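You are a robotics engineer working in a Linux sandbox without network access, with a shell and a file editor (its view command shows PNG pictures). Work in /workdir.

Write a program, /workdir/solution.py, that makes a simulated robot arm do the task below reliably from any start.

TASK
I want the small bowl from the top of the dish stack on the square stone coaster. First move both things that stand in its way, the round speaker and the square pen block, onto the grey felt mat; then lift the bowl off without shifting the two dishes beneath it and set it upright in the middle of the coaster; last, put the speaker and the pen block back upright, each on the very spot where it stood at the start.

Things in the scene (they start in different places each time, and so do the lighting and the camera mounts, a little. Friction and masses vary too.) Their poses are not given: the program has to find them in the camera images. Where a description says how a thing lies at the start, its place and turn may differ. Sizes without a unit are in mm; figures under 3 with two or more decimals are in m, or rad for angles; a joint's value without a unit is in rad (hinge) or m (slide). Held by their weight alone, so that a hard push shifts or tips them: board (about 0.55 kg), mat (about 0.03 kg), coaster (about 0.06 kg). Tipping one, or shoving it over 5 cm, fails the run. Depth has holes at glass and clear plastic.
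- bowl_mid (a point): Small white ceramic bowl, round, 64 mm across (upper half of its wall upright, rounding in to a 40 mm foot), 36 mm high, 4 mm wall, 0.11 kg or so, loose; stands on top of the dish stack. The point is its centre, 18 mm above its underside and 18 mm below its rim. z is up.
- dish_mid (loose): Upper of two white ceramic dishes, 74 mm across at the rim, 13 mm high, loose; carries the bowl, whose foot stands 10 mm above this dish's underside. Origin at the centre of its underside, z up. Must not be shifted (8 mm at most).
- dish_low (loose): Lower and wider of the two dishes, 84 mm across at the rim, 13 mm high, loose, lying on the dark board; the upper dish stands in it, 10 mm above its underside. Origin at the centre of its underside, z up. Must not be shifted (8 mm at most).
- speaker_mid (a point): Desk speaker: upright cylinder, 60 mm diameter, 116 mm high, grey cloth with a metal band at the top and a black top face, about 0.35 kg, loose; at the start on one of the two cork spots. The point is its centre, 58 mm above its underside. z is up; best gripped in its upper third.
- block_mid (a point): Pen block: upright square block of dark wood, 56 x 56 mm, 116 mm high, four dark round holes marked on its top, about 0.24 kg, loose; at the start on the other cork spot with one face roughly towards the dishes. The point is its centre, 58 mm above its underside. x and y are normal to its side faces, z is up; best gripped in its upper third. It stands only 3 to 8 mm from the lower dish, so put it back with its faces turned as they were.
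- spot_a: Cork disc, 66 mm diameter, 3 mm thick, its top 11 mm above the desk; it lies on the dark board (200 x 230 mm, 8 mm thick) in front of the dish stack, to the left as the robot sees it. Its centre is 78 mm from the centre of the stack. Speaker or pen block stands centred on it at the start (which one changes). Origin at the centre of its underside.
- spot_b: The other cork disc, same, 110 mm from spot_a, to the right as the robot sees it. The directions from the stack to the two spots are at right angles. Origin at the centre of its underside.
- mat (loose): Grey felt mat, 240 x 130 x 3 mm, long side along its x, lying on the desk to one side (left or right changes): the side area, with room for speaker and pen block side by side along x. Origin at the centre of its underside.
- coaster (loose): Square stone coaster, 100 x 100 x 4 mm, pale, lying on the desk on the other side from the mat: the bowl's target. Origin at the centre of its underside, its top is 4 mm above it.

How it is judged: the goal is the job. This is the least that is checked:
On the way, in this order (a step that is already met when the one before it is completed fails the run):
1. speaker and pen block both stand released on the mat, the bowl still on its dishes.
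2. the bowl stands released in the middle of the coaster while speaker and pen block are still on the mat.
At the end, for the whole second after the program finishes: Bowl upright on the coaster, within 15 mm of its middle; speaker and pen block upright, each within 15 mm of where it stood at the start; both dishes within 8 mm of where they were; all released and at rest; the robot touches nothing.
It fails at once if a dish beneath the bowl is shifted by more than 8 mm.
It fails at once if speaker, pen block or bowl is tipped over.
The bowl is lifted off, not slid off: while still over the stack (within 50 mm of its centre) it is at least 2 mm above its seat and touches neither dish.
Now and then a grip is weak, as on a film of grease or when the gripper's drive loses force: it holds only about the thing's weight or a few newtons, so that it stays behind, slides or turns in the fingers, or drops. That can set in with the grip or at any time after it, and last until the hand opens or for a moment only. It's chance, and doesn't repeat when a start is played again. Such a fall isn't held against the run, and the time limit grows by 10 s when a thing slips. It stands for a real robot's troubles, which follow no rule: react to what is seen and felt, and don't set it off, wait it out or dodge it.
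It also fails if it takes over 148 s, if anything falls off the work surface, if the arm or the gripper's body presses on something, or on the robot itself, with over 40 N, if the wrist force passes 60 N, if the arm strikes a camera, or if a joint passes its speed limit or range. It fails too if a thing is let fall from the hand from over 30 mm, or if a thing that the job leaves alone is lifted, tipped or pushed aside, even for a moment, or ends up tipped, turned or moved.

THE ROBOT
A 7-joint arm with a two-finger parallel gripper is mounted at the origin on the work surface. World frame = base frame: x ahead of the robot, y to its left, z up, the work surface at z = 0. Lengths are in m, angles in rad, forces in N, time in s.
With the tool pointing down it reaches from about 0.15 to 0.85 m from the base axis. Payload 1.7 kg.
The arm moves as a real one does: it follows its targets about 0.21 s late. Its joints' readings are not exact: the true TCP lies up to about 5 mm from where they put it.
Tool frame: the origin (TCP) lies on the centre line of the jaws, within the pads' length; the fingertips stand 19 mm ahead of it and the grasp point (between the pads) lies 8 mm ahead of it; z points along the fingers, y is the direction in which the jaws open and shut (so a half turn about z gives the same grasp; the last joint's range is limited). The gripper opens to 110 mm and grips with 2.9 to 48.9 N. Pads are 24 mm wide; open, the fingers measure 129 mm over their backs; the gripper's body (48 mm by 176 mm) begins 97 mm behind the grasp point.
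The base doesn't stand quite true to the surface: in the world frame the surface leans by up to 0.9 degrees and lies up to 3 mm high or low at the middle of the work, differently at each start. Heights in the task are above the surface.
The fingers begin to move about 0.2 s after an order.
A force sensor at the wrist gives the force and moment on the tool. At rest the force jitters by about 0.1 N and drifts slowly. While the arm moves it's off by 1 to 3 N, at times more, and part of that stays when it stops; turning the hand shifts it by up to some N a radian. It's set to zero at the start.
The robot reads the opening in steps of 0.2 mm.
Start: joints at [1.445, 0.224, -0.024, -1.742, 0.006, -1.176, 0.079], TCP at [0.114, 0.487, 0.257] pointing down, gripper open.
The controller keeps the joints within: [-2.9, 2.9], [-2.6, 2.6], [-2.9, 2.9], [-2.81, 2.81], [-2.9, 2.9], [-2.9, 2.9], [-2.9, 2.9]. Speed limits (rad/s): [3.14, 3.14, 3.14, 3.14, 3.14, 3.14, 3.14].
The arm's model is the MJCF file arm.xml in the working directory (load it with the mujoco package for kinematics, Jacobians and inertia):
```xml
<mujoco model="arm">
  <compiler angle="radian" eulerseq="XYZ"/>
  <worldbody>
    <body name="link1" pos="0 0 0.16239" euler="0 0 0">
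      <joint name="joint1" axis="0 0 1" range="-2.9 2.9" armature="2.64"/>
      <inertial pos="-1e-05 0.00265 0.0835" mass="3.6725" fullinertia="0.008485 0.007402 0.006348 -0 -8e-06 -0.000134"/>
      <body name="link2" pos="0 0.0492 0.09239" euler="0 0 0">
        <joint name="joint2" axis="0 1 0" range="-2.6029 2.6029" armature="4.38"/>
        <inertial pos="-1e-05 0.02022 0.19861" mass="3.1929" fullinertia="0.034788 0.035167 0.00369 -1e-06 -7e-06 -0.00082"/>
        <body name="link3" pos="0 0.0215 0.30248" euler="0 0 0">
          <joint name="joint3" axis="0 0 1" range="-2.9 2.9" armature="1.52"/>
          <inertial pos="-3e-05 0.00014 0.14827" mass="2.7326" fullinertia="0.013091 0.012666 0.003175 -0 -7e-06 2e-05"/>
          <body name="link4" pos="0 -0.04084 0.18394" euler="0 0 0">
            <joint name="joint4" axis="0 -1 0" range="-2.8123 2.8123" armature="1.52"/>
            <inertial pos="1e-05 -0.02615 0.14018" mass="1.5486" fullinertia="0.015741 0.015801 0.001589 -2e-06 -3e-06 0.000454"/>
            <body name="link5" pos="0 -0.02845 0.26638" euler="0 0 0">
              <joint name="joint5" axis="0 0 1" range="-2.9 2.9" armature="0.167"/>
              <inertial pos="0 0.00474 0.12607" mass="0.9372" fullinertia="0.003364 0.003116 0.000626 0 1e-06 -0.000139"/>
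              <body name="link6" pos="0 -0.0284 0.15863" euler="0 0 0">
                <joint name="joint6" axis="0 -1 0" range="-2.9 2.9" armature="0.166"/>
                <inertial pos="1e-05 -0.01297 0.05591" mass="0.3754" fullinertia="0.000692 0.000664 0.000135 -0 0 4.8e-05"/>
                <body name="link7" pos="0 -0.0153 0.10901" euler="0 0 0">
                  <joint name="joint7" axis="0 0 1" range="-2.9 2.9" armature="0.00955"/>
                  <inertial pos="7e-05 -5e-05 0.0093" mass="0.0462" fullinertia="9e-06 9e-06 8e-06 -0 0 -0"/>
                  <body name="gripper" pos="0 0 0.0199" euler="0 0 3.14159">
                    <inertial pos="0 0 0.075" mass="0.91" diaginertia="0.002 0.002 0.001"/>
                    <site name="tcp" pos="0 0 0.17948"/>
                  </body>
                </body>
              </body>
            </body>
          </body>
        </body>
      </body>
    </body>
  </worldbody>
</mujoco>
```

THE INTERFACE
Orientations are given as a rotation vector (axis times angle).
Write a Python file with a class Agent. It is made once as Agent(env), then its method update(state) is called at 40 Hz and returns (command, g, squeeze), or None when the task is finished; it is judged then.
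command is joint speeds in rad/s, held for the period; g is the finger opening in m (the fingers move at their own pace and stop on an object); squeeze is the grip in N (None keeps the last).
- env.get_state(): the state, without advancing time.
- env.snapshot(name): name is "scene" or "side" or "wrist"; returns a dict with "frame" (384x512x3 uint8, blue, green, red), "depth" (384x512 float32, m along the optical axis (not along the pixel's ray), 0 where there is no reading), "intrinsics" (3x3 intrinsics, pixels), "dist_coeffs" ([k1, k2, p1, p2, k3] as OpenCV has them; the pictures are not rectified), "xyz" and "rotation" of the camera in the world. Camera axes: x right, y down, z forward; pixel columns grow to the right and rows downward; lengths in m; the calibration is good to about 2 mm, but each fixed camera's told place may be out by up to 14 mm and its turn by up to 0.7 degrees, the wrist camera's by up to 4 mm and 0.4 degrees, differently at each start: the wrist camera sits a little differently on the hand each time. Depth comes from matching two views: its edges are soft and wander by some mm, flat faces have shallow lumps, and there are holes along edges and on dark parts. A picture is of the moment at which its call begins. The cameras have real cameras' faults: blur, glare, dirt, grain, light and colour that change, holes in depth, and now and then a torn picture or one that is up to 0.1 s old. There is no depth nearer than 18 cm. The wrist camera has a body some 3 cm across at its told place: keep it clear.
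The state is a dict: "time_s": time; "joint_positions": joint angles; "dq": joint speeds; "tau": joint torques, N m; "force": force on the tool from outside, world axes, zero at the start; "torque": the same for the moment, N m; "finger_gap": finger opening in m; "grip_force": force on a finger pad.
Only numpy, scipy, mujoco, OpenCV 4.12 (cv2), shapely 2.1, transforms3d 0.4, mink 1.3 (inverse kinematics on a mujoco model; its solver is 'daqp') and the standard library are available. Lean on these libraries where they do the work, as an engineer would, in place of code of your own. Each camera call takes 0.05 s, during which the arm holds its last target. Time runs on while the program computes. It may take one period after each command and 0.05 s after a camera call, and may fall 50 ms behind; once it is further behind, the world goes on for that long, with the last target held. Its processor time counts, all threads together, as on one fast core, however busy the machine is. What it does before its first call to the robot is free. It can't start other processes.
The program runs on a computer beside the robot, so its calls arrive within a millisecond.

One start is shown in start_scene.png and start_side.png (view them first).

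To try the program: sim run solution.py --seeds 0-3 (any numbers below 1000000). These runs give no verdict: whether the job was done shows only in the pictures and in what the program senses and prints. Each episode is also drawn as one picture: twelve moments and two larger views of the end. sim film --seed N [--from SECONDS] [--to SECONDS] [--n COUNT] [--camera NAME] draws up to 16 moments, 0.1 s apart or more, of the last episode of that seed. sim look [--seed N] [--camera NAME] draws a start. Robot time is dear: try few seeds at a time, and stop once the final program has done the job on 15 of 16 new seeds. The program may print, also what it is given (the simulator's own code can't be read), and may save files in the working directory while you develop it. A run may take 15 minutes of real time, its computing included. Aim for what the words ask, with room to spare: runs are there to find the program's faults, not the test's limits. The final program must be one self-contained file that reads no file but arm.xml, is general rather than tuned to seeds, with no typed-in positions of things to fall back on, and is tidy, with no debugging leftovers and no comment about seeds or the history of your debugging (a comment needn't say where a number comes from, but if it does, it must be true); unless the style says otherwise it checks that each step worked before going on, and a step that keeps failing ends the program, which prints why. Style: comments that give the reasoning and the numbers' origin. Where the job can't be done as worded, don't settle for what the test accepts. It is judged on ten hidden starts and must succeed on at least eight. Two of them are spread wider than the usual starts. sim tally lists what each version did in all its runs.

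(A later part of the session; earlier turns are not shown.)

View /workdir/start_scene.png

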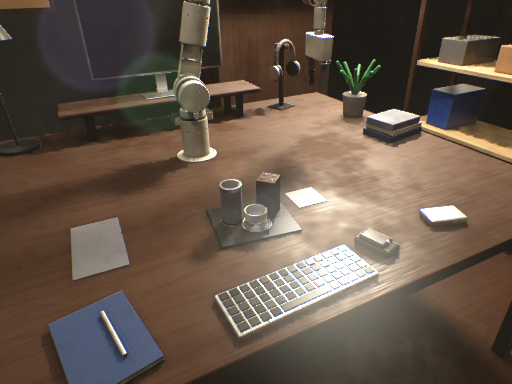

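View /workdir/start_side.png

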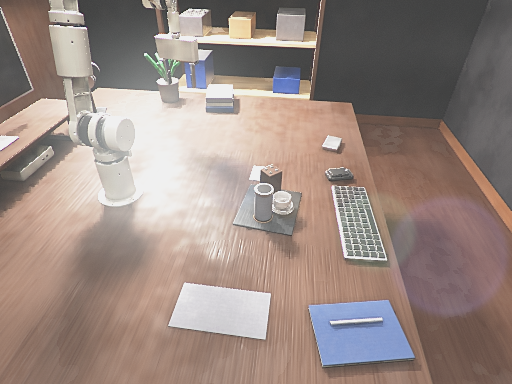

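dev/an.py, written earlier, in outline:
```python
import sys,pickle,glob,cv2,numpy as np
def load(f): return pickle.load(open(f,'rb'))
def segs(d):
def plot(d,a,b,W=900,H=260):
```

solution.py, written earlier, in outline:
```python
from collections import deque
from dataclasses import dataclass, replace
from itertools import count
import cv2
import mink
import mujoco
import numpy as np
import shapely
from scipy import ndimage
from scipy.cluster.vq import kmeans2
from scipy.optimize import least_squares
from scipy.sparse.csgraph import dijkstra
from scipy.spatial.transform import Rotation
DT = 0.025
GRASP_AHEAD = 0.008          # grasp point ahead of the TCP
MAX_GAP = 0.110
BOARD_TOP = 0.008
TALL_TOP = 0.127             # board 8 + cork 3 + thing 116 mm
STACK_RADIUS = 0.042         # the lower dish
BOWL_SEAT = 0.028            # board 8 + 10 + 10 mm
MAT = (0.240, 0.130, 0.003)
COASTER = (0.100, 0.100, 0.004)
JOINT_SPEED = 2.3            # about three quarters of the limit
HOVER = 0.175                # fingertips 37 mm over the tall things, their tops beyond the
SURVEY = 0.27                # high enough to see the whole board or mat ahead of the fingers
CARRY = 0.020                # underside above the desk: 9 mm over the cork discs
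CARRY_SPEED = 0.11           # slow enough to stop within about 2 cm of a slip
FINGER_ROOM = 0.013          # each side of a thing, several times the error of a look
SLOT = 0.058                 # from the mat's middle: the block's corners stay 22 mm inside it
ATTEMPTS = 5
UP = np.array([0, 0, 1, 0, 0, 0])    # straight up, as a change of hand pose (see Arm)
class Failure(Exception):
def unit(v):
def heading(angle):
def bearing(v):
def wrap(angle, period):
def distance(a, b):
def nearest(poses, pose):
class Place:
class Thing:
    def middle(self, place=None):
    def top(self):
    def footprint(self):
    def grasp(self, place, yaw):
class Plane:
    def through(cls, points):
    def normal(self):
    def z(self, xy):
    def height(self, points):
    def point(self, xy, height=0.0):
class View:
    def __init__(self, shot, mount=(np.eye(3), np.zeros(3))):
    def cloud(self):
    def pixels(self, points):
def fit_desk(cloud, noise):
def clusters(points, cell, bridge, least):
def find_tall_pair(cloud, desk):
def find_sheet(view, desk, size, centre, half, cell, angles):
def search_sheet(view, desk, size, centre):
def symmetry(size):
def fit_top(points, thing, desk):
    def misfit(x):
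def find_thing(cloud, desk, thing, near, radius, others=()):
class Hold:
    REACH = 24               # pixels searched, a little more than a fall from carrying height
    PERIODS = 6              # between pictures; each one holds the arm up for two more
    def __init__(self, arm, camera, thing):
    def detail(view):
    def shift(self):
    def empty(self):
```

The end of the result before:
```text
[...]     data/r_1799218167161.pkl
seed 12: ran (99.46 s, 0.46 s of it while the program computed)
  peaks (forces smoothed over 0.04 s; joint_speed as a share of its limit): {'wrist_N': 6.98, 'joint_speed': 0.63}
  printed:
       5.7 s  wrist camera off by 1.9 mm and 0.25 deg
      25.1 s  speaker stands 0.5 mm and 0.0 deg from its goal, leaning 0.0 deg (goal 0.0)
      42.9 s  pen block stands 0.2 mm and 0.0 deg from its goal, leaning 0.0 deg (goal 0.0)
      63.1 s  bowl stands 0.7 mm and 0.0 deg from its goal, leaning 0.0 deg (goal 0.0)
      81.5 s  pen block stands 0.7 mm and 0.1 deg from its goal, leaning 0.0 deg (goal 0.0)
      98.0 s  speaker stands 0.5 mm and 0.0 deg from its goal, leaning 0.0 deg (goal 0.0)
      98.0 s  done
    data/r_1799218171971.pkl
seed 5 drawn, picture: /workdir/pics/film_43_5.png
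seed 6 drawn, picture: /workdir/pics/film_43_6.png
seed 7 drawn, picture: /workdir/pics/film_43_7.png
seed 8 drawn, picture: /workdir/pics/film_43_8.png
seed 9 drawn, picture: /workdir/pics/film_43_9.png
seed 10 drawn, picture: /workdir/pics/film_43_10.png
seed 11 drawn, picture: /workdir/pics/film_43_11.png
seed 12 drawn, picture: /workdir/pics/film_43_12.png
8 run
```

```bash
cd /workdir; cat > dev/check.py <<'E'
import sys; sys.path[:0]=['.','dev']
from solution import *
from an import *
def view(d,s):
    x=dict(s[2]); x['frame']=cv2.imdecode(x['frame'],1); x['depth']=(cv2.imdecode(x['depth'],-1)/1e4).astype(np.float32); return View(x,d['mount'])
def ortho(v,desk,c,h):
    t=np.arange(-130,130)*.001; xy=np.stack(np.meshgrid(t,t),-1)+c
    return cv2.remap(v.frame,v.pixels(np.dstack([xy,desk.z(xy)+h])),None,1)
if __name__=='__main__':
  for f in sorted(glob.glob('data/r_*'))[int(sys.argv[1]):]:
    d=load(f); desk=Plane(d['desk']); W=[s for s in d['shots'] if s[1]=='wrist' and not s[3]]
    v=view(d,W[0]);P=v.cloud(); h=desk.height(P); near=np.median(P[(h>.12)&(h<.135)],0)
    _,th=Agent(None).find_all(v,near); b=th[2].place.base; o=[]
    dish=Thing('d',.074,.013,0,False,0,0)
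    for s in W[-1:-12:-3]:
        P=view(d,s).cloud(); P=P[(distance(P.T,b)<.045)&(abs(desk.height(P)-.03)<.005)]
        if len(P)>200:
            m,p=fit_top(P,dish,desk)
            if m<.002: o.append(round(1e3*distance(p.base,b),1))
    r=[]
    for a,e in segs(d):
        L=[l[0] for l in d['log'][a:e]]; F=np.array([l['force'][2] for l in L]); g=np.array([l['grip_force'] for l in L]); T=np.array([l['torque'][:2] for l in L]); u=np.mean([l[0]['force'][2] for l in d['log'][a-32:a-26]])
        r.append('%.0f/%.2f/%.1f'%(g[20:].min(),np.linalg.norm(T[70:-30]-T[62],axis=1).max(),u-np.median(F[-50:-20])))
    print(f[-10:],'dish vs start bowl mm',o,'| grip/moment/load',*r,'| px',max(x[2] for x in d['tr']),'looks',len(W))
E
python dev/check.py 0; cat > dev/t8.py <<'E'
from check import *
for f in sorted(glob.glob('data/r_*')):
    d=load(f)
    if abs(d['msgs'][1][0]-30.5)<.1:
        S=[s for s in d['shots'] if s[0]<19 and not s[3]]; print([(round(s[0],1),s[1]) for s in S])
        im=[view(d,s).frame for s in S]; im=im[:4]+im[4::3]; im+= [im[0]*0]*(-len(im)%4)
        cv2.imwrite('pics/a.png',np.vstack([np.hstack(im[i:i+4]) for i in range(0,len(im),4)]))
E
python dev/t8.py
```

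View /workdir/pics/a.png

```text
845192.pkl dish vs start bowl mm [np.float64(3.1), np.float64(5.3)] | grip/moment/load 35/0.08/1.8 35/0.09/3.2 20/0.05/1.4 35/0.07/3.5 35/0.07/2.3 | px 0.0 looks 38
861905.pkl dish vs start bowl mm [np.float64(2.3), np.float64(1.7)] | grip/moment/load 35/0.10/3.0 35/0.07/3.1 20/0.05/1.0 35/0.08/2.8 35/0.07/2.7 | px 0.0 looks 38
862289.pkl dish vs start bowl mm [np.float64(5.3), np.float64(4.8)] | grip/moment/load 35/0.10/4.8 35/0.06/2.5 20/0.05/1.1 35/0.06/2.4 35/0.19/4.5 | px 1.0 looks 38
865730.pkl dish vs start bowl mm [np.float64(0.9), np.float64(3.8)] | grip/moment/load 35/0.08/1.9 35/0.08/3.2 20/0.06/1.0 35/0.07/3.2 35/0.06/1.8 | px 1.0 looks 45
167161.pkl dish vs start bowl mm [np.float64(1.7), np.float64(1.6)] | grip/moment/load 35/0.05/2.6 35/0.11/4.6 20/0.05/1.1 35/0.10/4.6 35/0.08/2.2 | px 0.0 looks 38
168082.pkl dish vs start bowl mm [np.float64(2.9)] | grip/moment/load 35/0.07/2.3 35/0.08/3.8 20/0.05/1.2 35/0.06/4.1 35/0.06/2.2 | px 0.0 looks 38
171877.pkl dish vs start bowl mm [np.float64(2.9), np.float64(4.0)] | grip/moment/load 35/0.09/4.3 35/0.06/1.9 20/0.05/0.8 35/0.07/1.9 35/0.07/4.3 | px 1.0 looks 38
171971.pkl dish vs start bowl mm [np.float64(1.1)] | grip/moment/load 35/0.06/2.6 35/0.07/1.6 20/0.06/1.3 35/0.06/1.8 35/0.08/3.1 | px 1.0 looks 38
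[(0.0, 'scene'), (0.0, 'side'), (2.7, 'wrist'), (5.6, 'wrist'), (9.0, 'wrist'), (9.1, 'wrist'), (9.2, 'wrist'), (10.3, 'wrist'), (10.4, 'wrist'), (10.5, 'wrist'), (12.7, 'wrist'), (14.4, 'wrist'), (14.5, 'wrist'), (14.6, 'wrist'), (16.3, 'wrist'), (16.4, 'wrist'), (16.4, 'wrist')]
```

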